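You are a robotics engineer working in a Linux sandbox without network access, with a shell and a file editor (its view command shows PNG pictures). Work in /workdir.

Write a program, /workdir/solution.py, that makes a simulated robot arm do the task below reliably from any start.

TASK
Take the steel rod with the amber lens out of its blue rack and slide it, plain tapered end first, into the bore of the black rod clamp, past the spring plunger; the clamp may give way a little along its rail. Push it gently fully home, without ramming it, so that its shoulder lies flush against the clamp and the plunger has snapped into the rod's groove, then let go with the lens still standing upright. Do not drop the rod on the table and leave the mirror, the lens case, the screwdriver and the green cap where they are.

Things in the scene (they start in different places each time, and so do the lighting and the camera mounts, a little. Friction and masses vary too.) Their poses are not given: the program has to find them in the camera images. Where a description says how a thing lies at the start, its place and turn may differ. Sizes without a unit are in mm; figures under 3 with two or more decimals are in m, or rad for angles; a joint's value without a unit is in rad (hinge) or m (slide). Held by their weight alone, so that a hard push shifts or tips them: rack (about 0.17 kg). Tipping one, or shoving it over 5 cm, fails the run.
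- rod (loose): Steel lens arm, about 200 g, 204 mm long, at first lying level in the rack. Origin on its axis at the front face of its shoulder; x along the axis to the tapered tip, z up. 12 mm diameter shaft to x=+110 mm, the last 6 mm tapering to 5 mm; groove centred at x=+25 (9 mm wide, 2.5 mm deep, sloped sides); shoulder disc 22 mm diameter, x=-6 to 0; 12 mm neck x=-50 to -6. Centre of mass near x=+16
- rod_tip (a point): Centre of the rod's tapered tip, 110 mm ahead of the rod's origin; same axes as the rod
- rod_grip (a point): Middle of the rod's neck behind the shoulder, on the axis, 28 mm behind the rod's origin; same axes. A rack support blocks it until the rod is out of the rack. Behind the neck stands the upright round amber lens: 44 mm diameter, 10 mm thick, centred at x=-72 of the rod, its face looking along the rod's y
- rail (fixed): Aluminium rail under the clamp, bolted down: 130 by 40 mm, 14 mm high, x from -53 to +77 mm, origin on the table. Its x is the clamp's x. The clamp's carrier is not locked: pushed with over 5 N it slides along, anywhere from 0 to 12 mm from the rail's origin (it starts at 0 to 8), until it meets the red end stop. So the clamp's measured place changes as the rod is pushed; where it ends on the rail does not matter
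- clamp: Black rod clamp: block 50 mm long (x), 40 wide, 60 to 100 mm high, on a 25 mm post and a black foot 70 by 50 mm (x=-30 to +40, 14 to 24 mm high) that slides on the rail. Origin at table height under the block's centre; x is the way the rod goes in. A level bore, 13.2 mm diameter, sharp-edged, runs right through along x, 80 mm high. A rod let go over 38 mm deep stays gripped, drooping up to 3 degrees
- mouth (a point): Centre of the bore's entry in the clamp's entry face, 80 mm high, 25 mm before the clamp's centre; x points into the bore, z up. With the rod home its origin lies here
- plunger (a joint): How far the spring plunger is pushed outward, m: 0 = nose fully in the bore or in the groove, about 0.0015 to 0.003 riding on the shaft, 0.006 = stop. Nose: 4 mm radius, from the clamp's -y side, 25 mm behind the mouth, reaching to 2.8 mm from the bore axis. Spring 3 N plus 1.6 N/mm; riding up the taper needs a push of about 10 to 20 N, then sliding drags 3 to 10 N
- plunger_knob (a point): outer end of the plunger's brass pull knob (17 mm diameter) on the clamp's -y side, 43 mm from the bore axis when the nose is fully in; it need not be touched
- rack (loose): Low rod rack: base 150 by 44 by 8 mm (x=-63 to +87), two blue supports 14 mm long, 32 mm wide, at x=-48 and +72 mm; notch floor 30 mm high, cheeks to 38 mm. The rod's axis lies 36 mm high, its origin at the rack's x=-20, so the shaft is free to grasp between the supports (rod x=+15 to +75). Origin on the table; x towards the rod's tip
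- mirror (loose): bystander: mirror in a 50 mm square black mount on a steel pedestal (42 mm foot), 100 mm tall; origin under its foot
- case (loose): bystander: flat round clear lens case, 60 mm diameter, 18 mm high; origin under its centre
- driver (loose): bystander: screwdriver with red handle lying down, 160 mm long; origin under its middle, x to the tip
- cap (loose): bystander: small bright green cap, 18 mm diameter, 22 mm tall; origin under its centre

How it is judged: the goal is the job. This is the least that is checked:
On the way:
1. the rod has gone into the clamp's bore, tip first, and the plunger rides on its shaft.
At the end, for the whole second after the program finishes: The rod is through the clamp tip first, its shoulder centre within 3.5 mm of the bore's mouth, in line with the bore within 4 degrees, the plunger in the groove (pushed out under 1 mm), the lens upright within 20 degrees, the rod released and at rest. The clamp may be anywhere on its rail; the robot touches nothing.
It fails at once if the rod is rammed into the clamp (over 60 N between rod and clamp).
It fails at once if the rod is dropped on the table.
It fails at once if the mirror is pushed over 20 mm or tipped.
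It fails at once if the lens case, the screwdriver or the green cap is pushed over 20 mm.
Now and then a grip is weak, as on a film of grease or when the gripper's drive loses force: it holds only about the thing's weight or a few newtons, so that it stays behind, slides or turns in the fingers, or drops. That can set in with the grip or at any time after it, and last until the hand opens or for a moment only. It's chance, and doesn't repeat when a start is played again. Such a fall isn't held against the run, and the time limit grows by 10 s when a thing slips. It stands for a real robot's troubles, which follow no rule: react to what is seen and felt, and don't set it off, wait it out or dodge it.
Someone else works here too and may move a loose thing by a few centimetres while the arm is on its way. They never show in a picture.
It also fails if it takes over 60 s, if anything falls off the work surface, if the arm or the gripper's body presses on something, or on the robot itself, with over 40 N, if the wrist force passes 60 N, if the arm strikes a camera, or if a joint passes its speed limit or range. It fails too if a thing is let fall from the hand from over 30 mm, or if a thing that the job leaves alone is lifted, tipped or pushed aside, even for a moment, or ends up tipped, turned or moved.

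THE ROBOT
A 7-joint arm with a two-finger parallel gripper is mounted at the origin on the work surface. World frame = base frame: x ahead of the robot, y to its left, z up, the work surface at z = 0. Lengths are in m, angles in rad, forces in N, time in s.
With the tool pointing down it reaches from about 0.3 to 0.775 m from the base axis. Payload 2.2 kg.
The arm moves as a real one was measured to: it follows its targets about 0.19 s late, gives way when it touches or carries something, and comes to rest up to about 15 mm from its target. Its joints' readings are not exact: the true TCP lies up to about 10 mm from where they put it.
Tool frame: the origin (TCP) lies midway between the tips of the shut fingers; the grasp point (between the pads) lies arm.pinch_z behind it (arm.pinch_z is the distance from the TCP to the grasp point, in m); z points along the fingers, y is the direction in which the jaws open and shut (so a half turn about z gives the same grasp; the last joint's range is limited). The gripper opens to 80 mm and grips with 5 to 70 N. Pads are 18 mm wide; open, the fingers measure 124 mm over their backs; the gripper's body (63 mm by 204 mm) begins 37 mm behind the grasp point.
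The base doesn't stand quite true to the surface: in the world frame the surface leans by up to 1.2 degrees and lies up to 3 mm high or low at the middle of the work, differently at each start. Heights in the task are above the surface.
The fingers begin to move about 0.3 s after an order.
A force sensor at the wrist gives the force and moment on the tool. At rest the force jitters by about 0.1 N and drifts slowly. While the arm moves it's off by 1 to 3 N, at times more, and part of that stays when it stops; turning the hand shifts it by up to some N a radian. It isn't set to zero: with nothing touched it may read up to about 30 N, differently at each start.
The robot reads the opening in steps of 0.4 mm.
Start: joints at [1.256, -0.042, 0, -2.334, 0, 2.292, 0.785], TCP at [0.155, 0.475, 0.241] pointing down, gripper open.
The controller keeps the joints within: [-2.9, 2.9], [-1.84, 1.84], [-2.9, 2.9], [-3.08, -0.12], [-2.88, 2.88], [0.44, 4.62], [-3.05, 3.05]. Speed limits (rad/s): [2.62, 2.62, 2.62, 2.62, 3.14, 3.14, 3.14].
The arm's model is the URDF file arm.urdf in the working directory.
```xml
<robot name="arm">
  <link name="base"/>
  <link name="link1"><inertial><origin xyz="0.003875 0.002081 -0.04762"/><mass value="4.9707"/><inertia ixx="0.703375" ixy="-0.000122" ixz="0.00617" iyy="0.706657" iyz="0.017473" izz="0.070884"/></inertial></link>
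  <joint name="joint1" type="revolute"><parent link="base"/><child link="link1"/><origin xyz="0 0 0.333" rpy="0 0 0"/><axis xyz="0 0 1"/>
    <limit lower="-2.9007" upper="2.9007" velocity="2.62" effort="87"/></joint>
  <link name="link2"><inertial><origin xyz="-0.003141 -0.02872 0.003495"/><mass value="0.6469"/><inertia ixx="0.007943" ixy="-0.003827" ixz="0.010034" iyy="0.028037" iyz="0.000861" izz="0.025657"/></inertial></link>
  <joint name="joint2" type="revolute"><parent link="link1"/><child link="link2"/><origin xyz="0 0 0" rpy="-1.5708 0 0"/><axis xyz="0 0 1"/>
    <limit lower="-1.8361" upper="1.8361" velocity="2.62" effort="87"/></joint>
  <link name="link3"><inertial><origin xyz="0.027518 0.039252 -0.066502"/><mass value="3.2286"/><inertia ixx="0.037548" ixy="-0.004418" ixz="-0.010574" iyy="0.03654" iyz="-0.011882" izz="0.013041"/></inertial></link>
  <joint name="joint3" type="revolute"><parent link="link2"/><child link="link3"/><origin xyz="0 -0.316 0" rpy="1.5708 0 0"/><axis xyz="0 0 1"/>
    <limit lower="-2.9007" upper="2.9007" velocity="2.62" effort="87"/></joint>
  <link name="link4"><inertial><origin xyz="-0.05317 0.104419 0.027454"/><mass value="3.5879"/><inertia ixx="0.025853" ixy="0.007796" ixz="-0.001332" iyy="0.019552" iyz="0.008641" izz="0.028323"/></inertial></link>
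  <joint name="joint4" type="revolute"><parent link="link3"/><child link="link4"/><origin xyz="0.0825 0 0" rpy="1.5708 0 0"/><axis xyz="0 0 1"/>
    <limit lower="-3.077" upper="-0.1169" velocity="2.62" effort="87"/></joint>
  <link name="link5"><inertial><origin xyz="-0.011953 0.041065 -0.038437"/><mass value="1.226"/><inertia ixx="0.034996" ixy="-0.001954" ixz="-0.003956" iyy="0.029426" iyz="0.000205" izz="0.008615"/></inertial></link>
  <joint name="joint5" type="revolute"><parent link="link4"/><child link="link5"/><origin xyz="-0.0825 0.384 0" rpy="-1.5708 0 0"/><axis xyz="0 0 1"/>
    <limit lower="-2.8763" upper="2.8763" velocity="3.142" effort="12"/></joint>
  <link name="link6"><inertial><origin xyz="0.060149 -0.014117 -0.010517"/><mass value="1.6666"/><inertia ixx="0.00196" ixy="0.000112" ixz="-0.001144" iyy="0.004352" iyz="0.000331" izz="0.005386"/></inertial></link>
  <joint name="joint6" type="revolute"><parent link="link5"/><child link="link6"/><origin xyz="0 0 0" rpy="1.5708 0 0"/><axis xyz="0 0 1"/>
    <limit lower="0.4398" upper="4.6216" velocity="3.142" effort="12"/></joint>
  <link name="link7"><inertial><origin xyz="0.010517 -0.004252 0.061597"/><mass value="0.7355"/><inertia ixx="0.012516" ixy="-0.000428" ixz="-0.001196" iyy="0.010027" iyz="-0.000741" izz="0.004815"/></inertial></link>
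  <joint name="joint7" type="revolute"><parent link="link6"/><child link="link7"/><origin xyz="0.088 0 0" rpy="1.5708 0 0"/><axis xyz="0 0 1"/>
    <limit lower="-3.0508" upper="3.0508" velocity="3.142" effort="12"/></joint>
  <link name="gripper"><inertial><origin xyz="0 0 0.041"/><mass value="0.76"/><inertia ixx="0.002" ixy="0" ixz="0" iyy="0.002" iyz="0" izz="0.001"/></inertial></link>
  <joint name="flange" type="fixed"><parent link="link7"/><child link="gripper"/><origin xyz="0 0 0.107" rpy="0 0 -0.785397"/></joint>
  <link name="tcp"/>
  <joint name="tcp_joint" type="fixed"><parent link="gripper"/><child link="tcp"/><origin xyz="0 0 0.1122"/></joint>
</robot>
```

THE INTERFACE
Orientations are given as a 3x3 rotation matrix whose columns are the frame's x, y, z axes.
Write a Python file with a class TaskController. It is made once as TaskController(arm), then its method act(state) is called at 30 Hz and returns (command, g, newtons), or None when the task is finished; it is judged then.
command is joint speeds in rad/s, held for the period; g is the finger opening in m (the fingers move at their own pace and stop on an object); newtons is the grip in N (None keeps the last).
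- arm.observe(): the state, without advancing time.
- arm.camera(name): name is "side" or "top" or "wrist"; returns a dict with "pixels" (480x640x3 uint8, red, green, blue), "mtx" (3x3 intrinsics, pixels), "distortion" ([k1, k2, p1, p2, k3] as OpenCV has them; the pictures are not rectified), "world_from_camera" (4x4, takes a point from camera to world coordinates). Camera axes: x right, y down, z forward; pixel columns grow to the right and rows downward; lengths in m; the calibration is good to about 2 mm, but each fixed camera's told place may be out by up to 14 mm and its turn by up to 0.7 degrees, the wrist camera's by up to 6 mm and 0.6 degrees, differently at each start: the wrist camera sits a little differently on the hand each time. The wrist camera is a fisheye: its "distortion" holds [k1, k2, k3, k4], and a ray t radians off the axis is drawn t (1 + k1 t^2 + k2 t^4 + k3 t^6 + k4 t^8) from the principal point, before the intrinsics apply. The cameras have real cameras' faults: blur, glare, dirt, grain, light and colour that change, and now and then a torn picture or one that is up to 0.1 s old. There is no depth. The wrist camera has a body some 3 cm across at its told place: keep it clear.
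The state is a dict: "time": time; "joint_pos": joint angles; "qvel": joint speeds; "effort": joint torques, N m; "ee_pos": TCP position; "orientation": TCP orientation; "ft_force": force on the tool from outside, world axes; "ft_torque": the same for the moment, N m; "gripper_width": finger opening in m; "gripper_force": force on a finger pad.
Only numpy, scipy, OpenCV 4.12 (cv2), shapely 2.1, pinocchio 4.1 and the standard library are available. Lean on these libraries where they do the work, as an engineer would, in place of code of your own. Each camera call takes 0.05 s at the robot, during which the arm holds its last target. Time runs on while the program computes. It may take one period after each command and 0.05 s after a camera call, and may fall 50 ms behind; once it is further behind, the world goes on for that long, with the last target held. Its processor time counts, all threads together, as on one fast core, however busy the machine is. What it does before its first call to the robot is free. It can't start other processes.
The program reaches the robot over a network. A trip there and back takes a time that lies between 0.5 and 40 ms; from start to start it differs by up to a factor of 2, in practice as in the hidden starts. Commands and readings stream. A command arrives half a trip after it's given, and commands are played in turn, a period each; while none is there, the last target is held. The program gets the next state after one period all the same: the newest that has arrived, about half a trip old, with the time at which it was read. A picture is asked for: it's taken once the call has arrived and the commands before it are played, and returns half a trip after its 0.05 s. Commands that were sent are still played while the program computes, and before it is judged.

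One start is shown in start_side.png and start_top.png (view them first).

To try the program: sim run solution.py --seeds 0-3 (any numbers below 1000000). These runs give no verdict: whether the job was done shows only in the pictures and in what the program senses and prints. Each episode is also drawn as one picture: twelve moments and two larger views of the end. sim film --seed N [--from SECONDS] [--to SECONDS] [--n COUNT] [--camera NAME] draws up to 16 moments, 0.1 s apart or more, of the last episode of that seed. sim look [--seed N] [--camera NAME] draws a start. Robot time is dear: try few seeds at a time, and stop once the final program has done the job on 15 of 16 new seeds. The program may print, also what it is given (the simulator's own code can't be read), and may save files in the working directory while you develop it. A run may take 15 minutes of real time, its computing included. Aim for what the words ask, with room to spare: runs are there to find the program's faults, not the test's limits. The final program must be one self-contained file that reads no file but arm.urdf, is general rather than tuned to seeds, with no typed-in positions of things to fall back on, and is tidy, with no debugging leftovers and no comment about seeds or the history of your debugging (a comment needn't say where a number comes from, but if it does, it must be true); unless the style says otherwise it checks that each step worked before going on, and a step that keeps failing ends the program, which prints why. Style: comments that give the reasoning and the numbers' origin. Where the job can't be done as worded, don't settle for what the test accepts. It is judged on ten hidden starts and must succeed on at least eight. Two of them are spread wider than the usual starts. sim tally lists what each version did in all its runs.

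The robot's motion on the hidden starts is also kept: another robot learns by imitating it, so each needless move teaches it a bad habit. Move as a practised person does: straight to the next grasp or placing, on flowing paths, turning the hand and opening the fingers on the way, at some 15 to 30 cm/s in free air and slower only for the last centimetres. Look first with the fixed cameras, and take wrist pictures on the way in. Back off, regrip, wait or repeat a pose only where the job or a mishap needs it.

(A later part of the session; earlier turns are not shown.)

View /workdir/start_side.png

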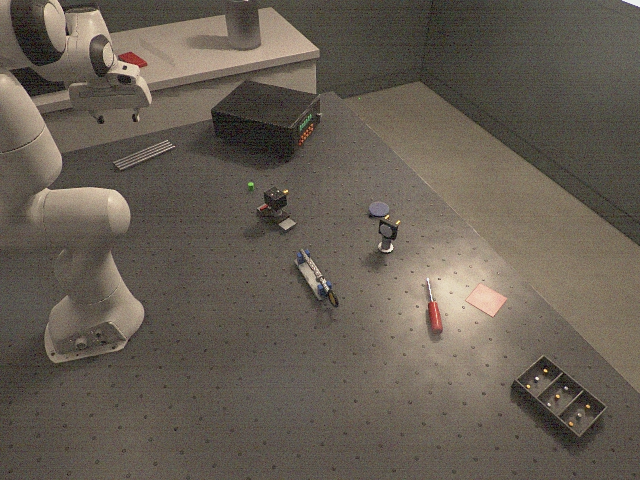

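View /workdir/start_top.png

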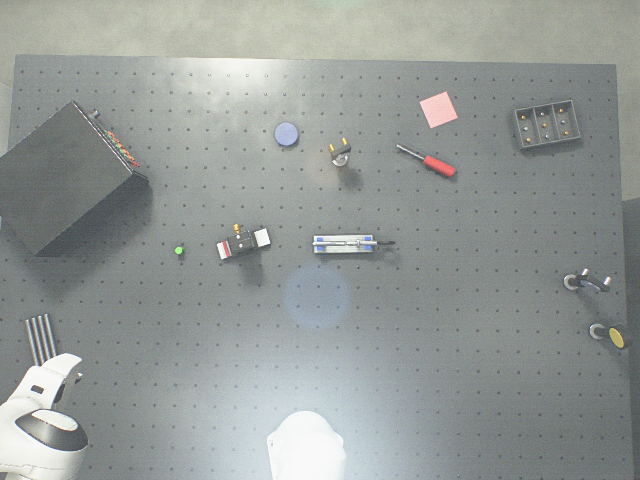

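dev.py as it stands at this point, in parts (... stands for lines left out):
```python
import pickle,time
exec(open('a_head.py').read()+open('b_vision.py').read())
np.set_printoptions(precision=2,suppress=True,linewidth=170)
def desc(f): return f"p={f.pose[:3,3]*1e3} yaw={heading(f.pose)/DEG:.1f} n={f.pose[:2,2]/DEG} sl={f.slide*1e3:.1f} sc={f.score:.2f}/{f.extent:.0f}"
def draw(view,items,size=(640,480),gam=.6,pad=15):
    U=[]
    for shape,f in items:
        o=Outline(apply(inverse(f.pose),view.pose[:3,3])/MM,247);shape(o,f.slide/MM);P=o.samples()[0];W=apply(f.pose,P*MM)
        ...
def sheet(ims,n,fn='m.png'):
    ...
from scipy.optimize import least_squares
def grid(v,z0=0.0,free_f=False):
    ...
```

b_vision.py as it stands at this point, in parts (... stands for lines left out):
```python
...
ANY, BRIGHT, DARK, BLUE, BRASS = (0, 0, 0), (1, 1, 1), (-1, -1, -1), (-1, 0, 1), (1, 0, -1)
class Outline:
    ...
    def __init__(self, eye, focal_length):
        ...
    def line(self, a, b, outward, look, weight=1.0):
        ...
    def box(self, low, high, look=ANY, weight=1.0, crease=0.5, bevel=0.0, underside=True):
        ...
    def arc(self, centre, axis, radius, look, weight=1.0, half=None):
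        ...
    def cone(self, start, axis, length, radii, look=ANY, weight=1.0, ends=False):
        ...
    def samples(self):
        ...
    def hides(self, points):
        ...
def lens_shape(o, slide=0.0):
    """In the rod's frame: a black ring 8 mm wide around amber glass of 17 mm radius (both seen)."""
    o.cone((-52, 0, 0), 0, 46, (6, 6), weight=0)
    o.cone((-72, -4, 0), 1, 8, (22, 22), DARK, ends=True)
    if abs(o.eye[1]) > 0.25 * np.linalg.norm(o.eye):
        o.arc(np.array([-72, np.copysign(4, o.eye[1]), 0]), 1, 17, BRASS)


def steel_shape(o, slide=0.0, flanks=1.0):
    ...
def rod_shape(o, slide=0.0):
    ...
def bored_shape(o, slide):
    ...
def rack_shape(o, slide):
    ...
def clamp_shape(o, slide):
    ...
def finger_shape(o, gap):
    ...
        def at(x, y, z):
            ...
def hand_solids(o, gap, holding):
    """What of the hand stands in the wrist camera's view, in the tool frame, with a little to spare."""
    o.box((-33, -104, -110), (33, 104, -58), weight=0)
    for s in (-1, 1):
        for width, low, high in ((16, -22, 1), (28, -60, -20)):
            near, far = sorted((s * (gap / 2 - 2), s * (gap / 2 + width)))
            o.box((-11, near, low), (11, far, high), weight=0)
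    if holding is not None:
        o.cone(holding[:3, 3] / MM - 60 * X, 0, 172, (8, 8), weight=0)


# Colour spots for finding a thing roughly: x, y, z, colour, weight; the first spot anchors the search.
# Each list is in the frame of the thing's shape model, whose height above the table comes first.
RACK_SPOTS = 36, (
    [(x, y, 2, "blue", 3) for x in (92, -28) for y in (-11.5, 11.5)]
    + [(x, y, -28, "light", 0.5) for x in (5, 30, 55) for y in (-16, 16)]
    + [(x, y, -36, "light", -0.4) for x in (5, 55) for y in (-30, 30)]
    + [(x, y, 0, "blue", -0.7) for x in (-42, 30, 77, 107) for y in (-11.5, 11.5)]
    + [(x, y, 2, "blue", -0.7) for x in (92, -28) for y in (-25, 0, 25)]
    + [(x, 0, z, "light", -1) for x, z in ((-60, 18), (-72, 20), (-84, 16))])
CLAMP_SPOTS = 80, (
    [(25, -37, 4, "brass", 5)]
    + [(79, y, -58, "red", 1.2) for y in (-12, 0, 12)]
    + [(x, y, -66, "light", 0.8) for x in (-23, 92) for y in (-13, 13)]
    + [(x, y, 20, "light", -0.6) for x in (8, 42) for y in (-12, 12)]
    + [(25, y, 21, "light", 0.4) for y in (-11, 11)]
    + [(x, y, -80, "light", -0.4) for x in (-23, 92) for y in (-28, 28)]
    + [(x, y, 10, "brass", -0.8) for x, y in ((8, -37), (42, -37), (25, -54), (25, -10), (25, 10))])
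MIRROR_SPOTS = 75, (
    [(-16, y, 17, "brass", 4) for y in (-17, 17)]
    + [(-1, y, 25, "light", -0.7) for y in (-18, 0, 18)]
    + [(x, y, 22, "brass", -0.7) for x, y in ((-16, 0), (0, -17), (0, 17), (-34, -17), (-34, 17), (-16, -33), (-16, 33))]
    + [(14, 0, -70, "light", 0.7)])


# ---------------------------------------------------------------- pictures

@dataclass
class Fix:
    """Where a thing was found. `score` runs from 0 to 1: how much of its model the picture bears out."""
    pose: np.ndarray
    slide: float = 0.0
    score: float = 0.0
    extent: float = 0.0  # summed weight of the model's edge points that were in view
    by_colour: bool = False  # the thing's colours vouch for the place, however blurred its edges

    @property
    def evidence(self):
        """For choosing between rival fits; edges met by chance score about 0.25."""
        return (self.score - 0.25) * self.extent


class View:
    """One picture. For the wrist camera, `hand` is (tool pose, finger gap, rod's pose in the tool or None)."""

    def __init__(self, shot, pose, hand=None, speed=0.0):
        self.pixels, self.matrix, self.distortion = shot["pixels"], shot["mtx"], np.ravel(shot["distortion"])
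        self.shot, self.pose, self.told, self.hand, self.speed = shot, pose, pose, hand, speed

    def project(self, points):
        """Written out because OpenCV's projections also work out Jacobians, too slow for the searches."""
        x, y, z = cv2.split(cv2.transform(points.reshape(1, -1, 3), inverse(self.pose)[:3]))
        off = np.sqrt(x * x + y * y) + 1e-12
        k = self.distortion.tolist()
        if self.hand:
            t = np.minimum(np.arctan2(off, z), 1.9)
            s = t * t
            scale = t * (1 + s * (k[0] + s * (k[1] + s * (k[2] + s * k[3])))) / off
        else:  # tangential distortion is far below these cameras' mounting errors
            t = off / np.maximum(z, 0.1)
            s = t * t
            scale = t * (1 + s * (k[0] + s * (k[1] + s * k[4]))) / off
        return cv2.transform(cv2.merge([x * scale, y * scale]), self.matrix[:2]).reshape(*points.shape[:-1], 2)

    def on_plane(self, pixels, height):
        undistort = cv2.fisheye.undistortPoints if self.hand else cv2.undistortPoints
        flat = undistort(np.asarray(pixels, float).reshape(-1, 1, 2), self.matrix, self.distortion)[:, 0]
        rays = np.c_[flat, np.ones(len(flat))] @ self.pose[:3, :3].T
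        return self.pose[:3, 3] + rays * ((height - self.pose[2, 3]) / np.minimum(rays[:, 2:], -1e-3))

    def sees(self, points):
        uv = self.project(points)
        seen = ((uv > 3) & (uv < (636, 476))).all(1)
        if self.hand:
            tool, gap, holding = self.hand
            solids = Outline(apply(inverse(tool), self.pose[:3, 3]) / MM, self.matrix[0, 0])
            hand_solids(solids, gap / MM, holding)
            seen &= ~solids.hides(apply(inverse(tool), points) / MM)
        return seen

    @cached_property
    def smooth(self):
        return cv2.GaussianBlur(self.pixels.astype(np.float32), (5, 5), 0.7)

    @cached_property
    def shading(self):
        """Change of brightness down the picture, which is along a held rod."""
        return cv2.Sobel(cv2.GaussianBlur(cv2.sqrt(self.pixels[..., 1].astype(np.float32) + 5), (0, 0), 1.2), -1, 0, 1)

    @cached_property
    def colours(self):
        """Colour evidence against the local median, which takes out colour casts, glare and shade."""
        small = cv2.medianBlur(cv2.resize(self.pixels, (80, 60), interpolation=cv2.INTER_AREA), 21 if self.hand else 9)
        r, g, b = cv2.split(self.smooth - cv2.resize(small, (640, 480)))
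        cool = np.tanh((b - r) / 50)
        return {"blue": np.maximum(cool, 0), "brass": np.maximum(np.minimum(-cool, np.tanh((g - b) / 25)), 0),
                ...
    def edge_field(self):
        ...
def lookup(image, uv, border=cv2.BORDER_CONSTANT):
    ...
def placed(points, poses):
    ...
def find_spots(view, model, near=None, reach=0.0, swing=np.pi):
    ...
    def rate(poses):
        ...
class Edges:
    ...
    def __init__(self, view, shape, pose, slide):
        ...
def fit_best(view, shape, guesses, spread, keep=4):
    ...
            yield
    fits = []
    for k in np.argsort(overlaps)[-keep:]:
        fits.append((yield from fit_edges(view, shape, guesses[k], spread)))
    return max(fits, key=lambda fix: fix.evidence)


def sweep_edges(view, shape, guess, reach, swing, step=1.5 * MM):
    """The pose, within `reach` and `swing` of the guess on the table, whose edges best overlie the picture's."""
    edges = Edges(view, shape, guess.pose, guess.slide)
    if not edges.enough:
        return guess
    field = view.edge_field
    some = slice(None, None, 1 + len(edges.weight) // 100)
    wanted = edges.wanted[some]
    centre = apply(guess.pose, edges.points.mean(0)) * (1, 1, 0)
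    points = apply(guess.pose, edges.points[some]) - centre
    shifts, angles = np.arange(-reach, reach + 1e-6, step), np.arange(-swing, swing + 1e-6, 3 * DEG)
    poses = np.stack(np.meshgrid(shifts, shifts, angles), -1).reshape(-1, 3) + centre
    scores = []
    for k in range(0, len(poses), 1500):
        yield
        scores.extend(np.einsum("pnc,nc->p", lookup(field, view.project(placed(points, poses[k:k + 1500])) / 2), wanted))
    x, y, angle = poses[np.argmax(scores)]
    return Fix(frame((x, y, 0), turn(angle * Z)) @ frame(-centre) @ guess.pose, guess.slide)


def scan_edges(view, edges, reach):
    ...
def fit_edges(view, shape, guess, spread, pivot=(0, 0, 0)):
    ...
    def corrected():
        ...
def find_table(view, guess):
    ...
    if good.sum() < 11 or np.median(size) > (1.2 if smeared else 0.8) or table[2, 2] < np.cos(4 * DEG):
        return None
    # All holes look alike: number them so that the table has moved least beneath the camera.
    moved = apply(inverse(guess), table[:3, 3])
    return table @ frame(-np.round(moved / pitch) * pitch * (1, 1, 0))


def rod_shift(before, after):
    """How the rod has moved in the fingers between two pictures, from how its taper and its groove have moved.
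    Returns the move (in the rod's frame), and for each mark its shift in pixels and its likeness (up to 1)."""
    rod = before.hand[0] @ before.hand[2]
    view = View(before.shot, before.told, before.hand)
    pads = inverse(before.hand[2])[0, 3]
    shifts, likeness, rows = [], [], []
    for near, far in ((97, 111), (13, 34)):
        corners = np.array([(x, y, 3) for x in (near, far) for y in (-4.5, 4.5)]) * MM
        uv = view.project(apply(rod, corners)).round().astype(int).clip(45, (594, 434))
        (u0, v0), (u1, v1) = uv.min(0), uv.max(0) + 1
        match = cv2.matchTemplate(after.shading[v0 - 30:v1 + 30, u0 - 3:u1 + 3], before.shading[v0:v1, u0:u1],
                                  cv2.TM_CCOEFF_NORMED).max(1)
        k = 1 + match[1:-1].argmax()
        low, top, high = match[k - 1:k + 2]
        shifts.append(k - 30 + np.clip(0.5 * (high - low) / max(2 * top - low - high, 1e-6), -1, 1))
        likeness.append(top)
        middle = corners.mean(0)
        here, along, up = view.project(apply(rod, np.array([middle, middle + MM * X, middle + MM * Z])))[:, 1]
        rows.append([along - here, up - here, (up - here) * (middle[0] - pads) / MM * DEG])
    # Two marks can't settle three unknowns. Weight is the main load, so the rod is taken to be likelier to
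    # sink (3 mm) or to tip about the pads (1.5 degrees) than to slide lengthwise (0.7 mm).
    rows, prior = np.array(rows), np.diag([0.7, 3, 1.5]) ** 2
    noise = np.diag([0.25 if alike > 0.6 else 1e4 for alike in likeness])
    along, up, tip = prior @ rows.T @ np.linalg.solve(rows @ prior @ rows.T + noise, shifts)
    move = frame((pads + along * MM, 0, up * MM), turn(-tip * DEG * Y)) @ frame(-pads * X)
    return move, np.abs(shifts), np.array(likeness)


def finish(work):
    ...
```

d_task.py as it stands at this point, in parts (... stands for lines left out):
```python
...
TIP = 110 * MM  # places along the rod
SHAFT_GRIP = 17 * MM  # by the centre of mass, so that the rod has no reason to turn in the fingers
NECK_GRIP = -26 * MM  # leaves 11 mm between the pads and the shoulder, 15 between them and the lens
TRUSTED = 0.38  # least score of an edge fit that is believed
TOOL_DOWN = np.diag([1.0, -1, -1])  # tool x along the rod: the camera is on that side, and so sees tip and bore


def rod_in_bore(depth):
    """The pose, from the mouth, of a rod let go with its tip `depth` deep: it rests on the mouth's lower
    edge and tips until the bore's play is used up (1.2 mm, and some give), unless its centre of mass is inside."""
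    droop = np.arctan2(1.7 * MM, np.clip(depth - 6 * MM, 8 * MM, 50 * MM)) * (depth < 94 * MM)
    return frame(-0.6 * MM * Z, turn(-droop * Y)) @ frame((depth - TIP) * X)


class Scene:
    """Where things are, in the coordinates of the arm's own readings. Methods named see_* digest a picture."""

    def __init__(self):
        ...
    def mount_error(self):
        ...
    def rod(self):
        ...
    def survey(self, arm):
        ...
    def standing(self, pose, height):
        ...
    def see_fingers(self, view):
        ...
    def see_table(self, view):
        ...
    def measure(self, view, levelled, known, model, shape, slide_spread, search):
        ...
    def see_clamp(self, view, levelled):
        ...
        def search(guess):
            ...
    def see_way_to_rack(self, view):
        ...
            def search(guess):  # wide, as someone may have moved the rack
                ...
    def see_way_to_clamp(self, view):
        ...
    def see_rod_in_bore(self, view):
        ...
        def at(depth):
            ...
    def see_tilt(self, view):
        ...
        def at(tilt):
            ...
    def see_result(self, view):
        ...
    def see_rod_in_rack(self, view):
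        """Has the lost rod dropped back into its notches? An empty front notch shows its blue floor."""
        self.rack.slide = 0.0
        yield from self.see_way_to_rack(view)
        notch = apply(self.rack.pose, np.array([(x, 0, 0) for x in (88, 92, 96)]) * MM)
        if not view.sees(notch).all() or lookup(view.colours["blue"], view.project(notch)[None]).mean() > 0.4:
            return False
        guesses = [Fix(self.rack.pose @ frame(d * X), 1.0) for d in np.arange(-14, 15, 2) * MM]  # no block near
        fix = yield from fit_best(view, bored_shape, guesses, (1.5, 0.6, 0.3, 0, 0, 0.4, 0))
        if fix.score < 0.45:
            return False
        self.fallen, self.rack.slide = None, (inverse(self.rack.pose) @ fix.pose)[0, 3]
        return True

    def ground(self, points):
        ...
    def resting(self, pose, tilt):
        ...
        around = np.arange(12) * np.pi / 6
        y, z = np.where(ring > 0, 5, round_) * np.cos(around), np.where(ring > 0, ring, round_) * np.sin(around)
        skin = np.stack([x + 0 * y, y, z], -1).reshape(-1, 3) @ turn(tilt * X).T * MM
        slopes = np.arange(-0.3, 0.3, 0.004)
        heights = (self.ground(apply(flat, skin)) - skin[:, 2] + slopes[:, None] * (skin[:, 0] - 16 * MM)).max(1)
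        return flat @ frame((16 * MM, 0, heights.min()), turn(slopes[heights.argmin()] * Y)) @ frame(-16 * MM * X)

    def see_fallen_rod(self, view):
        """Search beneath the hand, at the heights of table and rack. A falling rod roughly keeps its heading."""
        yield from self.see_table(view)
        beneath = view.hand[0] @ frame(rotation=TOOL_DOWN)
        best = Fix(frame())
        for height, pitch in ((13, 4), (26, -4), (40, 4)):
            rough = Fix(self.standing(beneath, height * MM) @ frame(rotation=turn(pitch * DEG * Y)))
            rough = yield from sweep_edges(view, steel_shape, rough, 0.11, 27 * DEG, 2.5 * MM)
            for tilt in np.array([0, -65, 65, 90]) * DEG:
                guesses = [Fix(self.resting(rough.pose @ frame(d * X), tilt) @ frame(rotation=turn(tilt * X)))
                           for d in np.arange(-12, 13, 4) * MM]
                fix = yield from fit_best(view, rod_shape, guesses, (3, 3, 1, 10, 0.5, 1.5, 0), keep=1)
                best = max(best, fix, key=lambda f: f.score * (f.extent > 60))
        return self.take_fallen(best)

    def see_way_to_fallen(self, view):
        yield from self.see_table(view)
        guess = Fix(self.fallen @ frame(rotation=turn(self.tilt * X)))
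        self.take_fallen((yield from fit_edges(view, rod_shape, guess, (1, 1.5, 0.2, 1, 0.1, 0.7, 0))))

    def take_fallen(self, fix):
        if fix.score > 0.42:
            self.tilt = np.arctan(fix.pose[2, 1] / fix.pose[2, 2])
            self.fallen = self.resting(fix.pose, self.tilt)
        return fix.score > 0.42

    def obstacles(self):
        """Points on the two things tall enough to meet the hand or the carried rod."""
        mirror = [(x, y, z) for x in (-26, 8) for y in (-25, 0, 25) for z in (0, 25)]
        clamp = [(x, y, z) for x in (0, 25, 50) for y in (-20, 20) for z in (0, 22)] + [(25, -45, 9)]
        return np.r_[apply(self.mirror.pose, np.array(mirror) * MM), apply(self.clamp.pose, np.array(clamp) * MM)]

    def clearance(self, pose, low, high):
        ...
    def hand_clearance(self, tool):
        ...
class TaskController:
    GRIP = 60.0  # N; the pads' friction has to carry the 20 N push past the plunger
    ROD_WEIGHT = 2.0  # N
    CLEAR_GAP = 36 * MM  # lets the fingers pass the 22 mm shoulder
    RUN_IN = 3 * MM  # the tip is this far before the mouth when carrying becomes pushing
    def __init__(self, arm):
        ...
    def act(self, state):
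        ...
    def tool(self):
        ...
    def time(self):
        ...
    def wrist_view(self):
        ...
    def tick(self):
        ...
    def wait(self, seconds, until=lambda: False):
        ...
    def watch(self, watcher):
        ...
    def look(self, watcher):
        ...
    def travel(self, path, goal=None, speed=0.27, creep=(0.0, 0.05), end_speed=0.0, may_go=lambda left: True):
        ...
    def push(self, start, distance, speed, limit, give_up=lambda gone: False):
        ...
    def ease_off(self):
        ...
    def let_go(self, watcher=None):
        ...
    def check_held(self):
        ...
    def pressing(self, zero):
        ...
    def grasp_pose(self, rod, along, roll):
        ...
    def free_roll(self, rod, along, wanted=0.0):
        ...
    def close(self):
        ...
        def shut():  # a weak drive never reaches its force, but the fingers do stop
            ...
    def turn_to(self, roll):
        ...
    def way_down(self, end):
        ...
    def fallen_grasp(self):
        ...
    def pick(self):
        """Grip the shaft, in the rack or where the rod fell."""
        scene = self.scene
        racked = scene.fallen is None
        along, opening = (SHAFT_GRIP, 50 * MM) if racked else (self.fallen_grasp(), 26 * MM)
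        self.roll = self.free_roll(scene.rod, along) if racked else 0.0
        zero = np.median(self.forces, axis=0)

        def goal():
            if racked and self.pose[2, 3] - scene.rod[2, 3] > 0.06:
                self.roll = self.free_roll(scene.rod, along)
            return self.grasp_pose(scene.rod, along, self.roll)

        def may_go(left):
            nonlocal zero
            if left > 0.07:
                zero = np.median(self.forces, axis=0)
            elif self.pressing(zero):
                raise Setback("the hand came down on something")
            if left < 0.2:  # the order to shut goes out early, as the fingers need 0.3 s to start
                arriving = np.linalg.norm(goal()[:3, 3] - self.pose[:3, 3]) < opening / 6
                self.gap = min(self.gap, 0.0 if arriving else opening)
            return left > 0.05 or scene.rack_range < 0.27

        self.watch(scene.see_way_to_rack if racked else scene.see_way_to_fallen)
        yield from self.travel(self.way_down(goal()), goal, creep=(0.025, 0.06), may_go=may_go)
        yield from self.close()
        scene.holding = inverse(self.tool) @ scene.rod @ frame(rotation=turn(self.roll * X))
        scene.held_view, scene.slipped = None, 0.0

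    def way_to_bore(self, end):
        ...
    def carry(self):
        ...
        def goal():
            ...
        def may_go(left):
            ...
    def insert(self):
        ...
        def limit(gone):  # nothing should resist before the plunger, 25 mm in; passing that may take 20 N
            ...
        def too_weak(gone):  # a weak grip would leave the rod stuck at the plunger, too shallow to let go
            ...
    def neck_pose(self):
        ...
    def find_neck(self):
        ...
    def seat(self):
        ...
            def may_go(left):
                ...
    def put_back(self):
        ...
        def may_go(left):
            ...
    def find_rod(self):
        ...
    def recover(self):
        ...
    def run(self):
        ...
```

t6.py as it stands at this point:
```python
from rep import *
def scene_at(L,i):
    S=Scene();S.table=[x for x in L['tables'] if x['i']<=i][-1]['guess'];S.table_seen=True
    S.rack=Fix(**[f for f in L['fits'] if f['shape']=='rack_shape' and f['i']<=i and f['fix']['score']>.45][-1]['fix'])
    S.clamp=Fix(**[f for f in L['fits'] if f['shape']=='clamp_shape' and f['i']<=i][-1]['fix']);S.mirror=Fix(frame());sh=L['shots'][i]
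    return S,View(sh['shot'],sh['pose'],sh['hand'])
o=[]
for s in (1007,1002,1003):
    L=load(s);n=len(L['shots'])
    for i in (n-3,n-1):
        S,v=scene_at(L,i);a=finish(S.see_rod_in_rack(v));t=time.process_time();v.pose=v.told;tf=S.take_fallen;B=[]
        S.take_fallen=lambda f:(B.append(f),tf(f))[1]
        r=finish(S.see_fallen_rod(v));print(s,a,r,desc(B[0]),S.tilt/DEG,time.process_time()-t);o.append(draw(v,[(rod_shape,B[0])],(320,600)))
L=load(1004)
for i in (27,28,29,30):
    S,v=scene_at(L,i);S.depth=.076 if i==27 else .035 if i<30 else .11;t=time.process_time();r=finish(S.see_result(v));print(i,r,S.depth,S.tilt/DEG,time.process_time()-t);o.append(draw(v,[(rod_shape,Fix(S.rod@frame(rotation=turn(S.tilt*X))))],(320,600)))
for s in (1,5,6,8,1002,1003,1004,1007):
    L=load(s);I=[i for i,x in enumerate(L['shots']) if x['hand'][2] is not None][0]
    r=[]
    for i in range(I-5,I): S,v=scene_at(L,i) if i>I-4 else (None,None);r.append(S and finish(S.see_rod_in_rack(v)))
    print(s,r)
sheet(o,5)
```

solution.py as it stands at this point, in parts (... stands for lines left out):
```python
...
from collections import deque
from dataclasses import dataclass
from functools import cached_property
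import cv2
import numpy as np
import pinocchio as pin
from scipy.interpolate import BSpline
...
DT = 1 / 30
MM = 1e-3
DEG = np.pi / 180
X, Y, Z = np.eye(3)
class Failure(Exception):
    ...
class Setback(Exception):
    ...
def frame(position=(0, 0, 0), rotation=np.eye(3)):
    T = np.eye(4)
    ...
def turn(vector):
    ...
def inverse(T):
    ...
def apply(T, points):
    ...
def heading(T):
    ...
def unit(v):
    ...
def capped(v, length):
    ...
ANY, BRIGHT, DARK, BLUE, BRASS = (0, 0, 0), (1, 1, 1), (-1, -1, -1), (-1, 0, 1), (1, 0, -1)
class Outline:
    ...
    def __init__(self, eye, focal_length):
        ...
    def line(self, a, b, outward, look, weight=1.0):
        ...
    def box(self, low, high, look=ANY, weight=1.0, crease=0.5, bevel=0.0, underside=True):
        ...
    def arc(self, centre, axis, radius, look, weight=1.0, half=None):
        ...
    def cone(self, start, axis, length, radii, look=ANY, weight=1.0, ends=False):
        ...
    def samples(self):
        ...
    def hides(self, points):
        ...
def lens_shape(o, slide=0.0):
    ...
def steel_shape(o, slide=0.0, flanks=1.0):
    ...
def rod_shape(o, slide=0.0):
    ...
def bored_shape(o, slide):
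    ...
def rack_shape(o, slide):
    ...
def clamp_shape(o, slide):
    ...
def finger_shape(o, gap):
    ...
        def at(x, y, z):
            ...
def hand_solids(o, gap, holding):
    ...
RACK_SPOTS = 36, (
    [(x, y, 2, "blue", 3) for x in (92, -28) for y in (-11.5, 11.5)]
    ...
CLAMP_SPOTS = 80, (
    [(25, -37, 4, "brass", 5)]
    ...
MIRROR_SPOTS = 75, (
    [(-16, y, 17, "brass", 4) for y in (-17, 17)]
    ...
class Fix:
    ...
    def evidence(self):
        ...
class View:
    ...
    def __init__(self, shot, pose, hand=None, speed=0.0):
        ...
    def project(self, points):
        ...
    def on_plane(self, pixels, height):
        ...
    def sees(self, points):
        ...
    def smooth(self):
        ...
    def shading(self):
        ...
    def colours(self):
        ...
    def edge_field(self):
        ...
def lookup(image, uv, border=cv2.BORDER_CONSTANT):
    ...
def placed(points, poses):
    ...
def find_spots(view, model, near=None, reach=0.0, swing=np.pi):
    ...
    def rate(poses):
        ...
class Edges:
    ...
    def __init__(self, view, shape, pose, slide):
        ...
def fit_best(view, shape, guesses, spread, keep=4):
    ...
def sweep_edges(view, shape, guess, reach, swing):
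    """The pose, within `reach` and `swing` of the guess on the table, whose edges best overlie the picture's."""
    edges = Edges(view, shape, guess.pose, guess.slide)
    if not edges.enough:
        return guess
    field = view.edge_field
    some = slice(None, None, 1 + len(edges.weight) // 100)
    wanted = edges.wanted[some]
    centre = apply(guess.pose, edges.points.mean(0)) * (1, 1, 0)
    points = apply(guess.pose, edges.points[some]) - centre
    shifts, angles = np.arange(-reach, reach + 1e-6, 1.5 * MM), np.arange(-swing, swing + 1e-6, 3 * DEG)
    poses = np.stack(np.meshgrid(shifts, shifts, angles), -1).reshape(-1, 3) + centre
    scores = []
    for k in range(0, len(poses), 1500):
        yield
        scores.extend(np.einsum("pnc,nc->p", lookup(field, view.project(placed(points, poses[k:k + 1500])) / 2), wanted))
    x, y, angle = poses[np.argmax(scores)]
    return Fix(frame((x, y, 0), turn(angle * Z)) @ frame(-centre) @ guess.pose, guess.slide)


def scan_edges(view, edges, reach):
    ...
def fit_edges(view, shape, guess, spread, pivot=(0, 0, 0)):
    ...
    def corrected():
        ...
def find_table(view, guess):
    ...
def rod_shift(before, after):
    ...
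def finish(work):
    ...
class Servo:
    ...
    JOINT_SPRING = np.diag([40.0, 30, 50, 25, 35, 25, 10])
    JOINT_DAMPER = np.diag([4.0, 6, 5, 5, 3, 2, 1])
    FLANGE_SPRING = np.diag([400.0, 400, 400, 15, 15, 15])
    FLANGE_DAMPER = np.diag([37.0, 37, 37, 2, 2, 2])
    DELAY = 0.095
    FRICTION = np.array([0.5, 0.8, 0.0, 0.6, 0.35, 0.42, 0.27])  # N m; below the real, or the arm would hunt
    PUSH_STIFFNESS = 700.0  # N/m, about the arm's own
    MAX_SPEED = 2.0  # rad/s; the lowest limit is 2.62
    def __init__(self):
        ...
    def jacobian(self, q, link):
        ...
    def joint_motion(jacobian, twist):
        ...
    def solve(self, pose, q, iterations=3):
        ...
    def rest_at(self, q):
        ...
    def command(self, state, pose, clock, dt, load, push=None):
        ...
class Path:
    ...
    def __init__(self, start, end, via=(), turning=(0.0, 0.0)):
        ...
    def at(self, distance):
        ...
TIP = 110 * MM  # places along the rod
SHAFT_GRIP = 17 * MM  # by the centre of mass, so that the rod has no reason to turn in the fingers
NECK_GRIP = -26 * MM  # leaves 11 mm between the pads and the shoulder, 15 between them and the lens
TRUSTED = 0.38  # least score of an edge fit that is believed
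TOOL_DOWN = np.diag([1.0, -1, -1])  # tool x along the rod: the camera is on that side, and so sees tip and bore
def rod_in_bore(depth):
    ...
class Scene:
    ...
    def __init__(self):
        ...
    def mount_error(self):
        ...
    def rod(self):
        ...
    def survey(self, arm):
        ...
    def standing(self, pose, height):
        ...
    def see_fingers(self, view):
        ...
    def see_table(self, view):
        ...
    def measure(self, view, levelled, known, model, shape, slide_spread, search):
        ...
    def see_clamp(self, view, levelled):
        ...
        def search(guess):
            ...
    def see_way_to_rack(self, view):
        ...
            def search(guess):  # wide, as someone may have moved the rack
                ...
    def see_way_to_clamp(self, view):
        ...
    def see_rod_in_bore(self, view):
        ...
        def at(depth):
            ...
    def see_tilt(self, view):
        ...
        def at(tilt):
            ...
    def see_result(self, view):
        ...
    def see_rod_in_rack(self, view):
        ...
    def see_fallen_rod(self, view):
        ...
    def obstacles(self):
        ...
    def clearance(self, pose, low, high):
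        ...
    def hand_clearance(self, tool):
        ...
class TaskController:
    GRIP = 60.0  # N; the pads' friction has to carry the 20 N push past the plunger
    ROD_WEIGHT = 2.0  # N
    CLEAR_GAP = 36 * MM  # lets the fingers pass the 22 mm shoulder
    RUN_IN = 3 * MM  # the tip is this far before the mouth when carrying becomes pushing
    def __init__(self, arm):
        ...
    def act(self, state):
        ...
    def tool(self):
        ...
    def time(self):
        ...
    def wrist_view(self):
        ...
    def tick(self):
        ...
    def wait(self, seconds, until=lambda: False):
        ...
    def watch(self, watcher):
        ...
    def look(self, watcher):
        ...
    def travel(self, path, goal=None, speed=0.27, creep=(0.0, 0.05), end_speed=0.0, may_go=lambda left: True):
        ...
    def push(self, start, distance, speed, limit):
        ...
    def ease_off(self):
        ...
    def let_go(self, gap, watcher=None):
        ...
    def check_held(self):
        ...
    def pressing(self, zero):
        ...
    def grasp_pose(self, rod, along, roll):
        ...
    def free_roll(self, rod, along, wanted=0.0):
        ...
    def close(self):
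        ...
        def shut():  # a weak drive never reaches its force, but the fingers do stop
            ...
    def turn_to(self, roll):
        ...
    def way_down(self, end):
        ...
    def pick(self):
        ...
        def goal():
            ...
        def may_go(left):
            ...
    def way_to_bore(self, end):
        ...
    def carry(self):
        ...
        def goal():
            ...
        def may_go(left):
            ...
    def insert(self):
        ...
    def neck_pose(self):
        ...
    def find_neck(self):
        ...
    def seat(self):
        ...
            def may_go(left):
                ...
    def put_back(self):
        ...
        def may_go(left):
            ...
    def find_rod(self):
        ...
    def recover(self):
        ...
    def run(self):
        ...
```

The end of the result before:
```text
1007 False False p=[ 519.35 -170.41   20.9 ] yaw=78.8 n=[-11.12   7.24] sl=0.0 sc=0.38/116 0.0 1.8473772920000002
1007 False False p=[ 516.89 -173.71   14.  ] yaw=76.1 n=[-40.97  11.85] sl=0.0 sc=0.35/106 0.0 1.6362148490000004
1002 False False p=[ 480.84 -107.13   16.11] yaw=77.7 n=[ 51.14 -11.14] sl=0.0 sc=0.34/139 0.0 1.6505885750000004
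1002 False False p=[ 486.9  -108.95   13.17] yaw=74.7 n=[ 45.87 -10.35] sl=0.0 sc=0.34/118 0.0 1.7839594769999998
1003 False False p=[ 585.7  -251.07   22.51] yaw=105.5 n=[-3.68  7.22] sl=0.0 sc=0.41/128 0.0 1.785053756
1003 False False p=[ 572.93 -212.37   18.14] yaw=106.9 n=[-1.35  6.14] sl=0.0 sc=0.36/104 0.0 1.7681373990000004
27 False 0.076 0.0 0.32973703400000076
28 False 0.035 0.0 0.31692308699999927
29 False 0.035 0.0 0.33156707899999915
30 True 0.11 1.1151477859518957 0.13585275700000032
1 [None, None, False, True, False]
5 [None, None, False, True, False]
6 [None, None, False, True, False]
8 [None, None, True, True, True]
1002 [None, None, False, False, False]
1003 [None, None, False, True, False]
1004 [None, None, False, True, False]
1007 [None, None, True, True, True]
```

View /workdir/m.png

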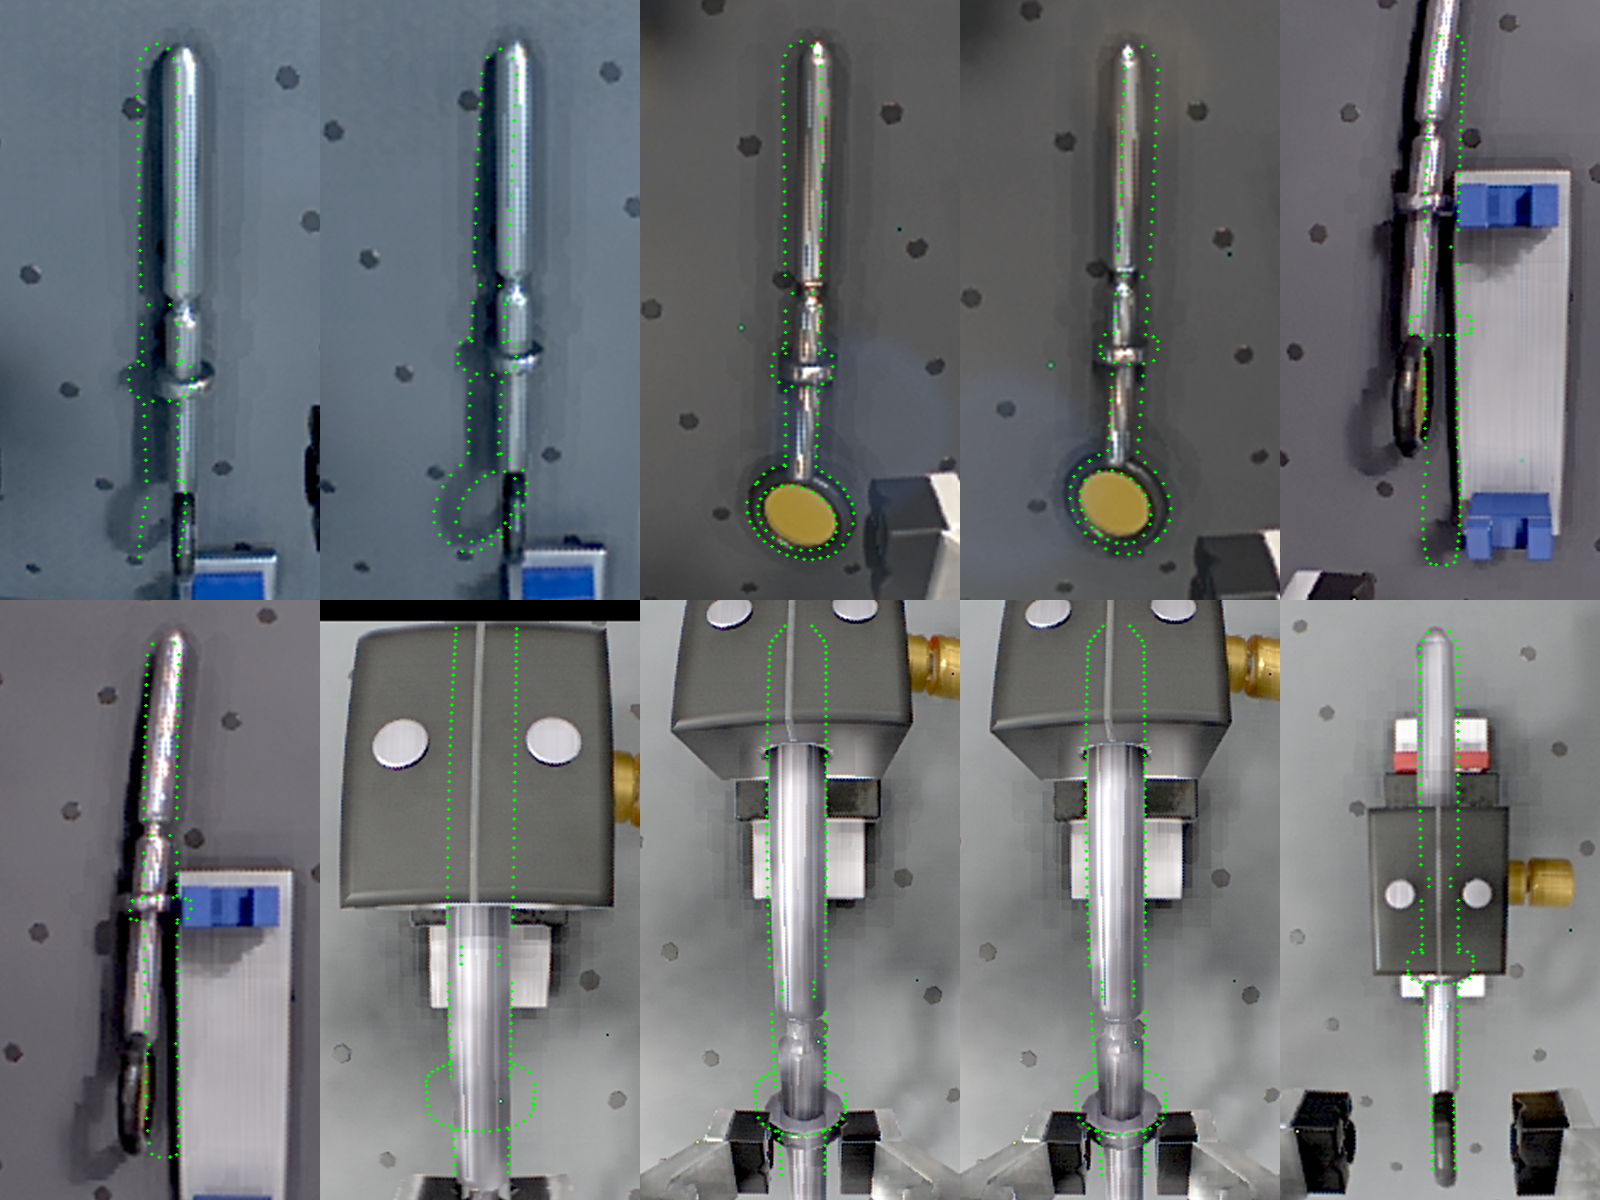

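```bash
cd /workdir; python - <<'E'
s=open('b_vision.py').read()
s=s.replace("glass of 17 mm","glass of 16 mm").replace("1, 17, BRASS","1, 16, BRASS")
s=s.replace(", swing, step=1.5 * MM):",", swing):").replace("reach + 1e-6, step)","reach + 1e-6, 1.5 * MM)")
s=s.replace('''def rod_shift(''','''def rate_gleam(view, points):
    """How like the rod the picture is at each set of placed GLEAM points, up to 1. A loose rod's flanks mirror
    the table and vanish; what shows is a bright streak that ends at the tip and at the lens."""
    level = lookup(view.brightness, view.project(points)).reshape(len(points), -1, 5)
    beside = np.maximum(np.minimum(level[..., 0], level[..., 1]), np.minimum(level[..., 3], level[..., 4]))
    streak = np.tanh((level[..., 2] - beside) / 2.5)
    return streak[:, 4:].mean(1) - 0.4 * streak[:, :4].clip(0).mean(1)


def rod_shift(''')
s=s.replace('''

# ---------------------------------------------------------------- pictures''','''# Rows of five points across the rod's back; the first four rows lie just beyond the ends of the steel.
GLEAM = MM * np.array([(x, y, 6 if y == 0 else 2) for x in (-60, -54, 114, 119, -46, -38, -26, -14, 8, 16, 35, 48, 61, 74, 86, 97, 104)
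                       for y in (-8, -5.5, 0, 5.5, 8)])


# ---------------------------------------------------------------- pictures''')
s=s.replace('''    @cached_property
    def shading''','''    @cached_property
    def brightness(self):
        """The square root evens out contrast between dim and bright pictures."""
        return cv2.GaussianBlur(cv2.sqrt(self.pixels[..., 1].astype(np.float32) + 5), (0, 0), 1.2)

    @cached_property
    def shading''').replace("cv2.Sobel(cv2.GaussianBlur(cv2.sqrt(self.pixels[..., 1].astype(np.float32) + 5), (0, 0), 1.2), -1","cv2.Sobel(self.brightness, -1")
open('b_vision.py','w').write(s)
s=open('d_task.py').read()
a=s.index("def rod_in_bore");b=s.index("    return frame(-0.6")
s=s[:a]+'''def rod_in_bore(depth):
    """The pose, from the mouth, of a rod let go with its tip `depth` deep. It droops until the bore's play is
    used up: 8 degrees at the plunger (tried), 3 at 38 mm (given), 1.4 with 1.2 mm of play over the whole bore,
    and not at all once its centre of mass is inside."""
    droop = np.interp(depth / MM, (20, 24, 31, 38, 56, 90, 94), (10, 8, 4.6, 3, 1.8, 1.4, 0)) * DEG
'''+s[b:]
a=s.index("    def see_fallen_rod");b=s.index("    def obstacles")
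s=s[:a]+'''    def follow_gleam(self, view, rod):
        """The resting pose near `rod` that looks most like the rod, by a narrowing random search."""
        noise = np.random.default_rng(0)
        for scale in (1, 0.6, 0.3):
            rod = self.resting(rod, self.tilt)
            trials = noise.normal(0, scale * np.array([6 * MM, 2 * MM, 1.5 * DEG]), (600, 3))
            scores = rate_gleam(view, apply(rod, placed(GLEAM, trials)))
            x, y, angle = trials[np.argsort(scores)[-5:]].mean(0)
            rod = rod @ frame((x, y, 0), turn(angle * Z))
            yield
        return Fix(self.resting(rod, self.tilt), score=scores.max())

    def see_fallen_rod(self, view):
        """Search beneath the hand, at the heights of table and rack. A falling rod roughly keeps its heading."""
        yield from self.see_table(view)
        beneath = view.hand[0] @ frame(rotation=TOOL_DOWN)
        best = Fix(frame())
        for height, pitch in ((13, 4), (26, -4), (40, 3)):
            centre = self.standing(beneath, height * MM)
            points = GLEAM @ turn(pitch * DEG * Y).T
            trials = np.stack(np.meshgrid(np.arange(-130, 131, 6) * MM, np.arange(-100, 101, 2.5) * MM,
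                                          np.arange(-40, 41, 2.5) * DEG), -1).reshape(-1, 3)
            scores = np.concatenate([rate_gleam(view, cv2.transform(placed(points, some), centre[:3]))
                                     for some in np.array_split(trials, 60)])
            x, y, angle = trials[scores.argmax()]
            fix = yield from self.follow_gleam(view, centre @ frame((x, y, 0), turn(angle * Z)))
            best = max(best, fix, key=lambda f: f.score)
        if best.score < 0.4:
            return False
        guesses = [Fix(self.resting(best.pose, t) @ frame(rotation=turn(t * X))) for t in np.arange(-75, 91, 15) * DEG]
        lens = yield from fit_best(view, lens_shape, guesses, (2.5, 1.5, 1, 6, 0, 0, 0), keep=len(guesses))
        self.tilt = np.arctan(lens.pose[2, 1] / lens.pose[2, 2])
        self.fallen = (yield from self.follow_gleam(view, best.pose)).pose
        return True

    def see_way_to_fallen(self, view):
        yield from self.see_table(view)

'''+s[b:]
s=s.replace("    def see_way_to_fallen(self, view):\n        yield from self.see_table(view)\n\n","").replace("scene.see_way_to_fallen","scene.see_table").replace("if fix.score < 0.45:\n            return False\n        self.fallen","if fix.score < 0.42:\n            return False\n        self.fallen")
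open('d_task.py','w').write(s)
s=open('t6.py').read()
s=s.replace(";tf=S.take_fallen;B=[]\n        S.take_fallen=lambda f:(B.append(f),tf(f))[1]","").replace("r=finish(S.see_fallen_rod(v));","r=finish(S.see_fallen_rod(v));B=[Fix(S.rod@frame(rotation=turn(S.tilt*X)),0,rate_gleam(v,apply(S.rod,GLEAM)[None])[0])];").replace("for i in (27,28,29,30)","for i in (28,)")
a=s.index("for s in (1,5,6")
s=s[:a]+'''for s,i in ((1,11),(5,12),(8,12)):
    L=load(s);S,v=scene_at(L,i+3);sh=L['shots'][i];v=View(sh['shot'],sh['pose'],sh['hand'],sh['speed']);r=finish(S.see_fallen_rod(v));print(s,r,(inverse(S.rack.pose)@S.rod)[:3,3]*1e3,S.tilt/DEG);o.append(draw(v,[(rod_shape,Fix(S.rod@frame(rotation=turn(S.tilt*X))))],(320,600)))
sheet(o,5)'''
open('t6.py','w').write(s)
E
python t6.py
```

View /workdir/m.png

```text
1007 False True p=[ 528.05 -170.25   20.88] yaw=78.6 n=[2.3  4.47] sl=0.0 sc=0.88/0 2.637124676088908 1.777743387
1007 False True p=[ 528.97 -169.46   21.  ] yaw=78.7 n=[-2.54  5.41] sl=0.0 sc=0.90/0 -2.2909174244109813 1.426455524
1002 False True p=[ 483.3  -107.32   14.16] yaw=75.8 n=[ 51.85 -12.36] sl=0.0 sc=0.88/0 69.54769545187442 1.366252845
1002 False True p=[ 483.83 -108.04   14.19] yaw=76.1 n=[ 52.07 -12.26] sl=0.0 sc=0.89/0 70.09844685364101 1.1944913770000003
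1003 False True p=[ 569.91 -211.23   17.03] yaw=102.2 n=[19.99  9.49] sl=0.0 sc=0.96/0 23.441869482357635 1.1540331990000006
1003 False True p=[ 568.07 -210.95   18.1 ] yaw=101.2 n=[3.99 7.02] sl=0.0 sc=0.96/0 6.656907600021708 1.2267649090000017
28 False 0.035 0.0 0.3012141719999999
1 True [-26.97  -9.99  12.33] -74.64646007707657
5 True [37.02 18.73 13.42] -31.129006706656885
8 True [-0.91 -1.31  0.02] 10.472969888400744
```

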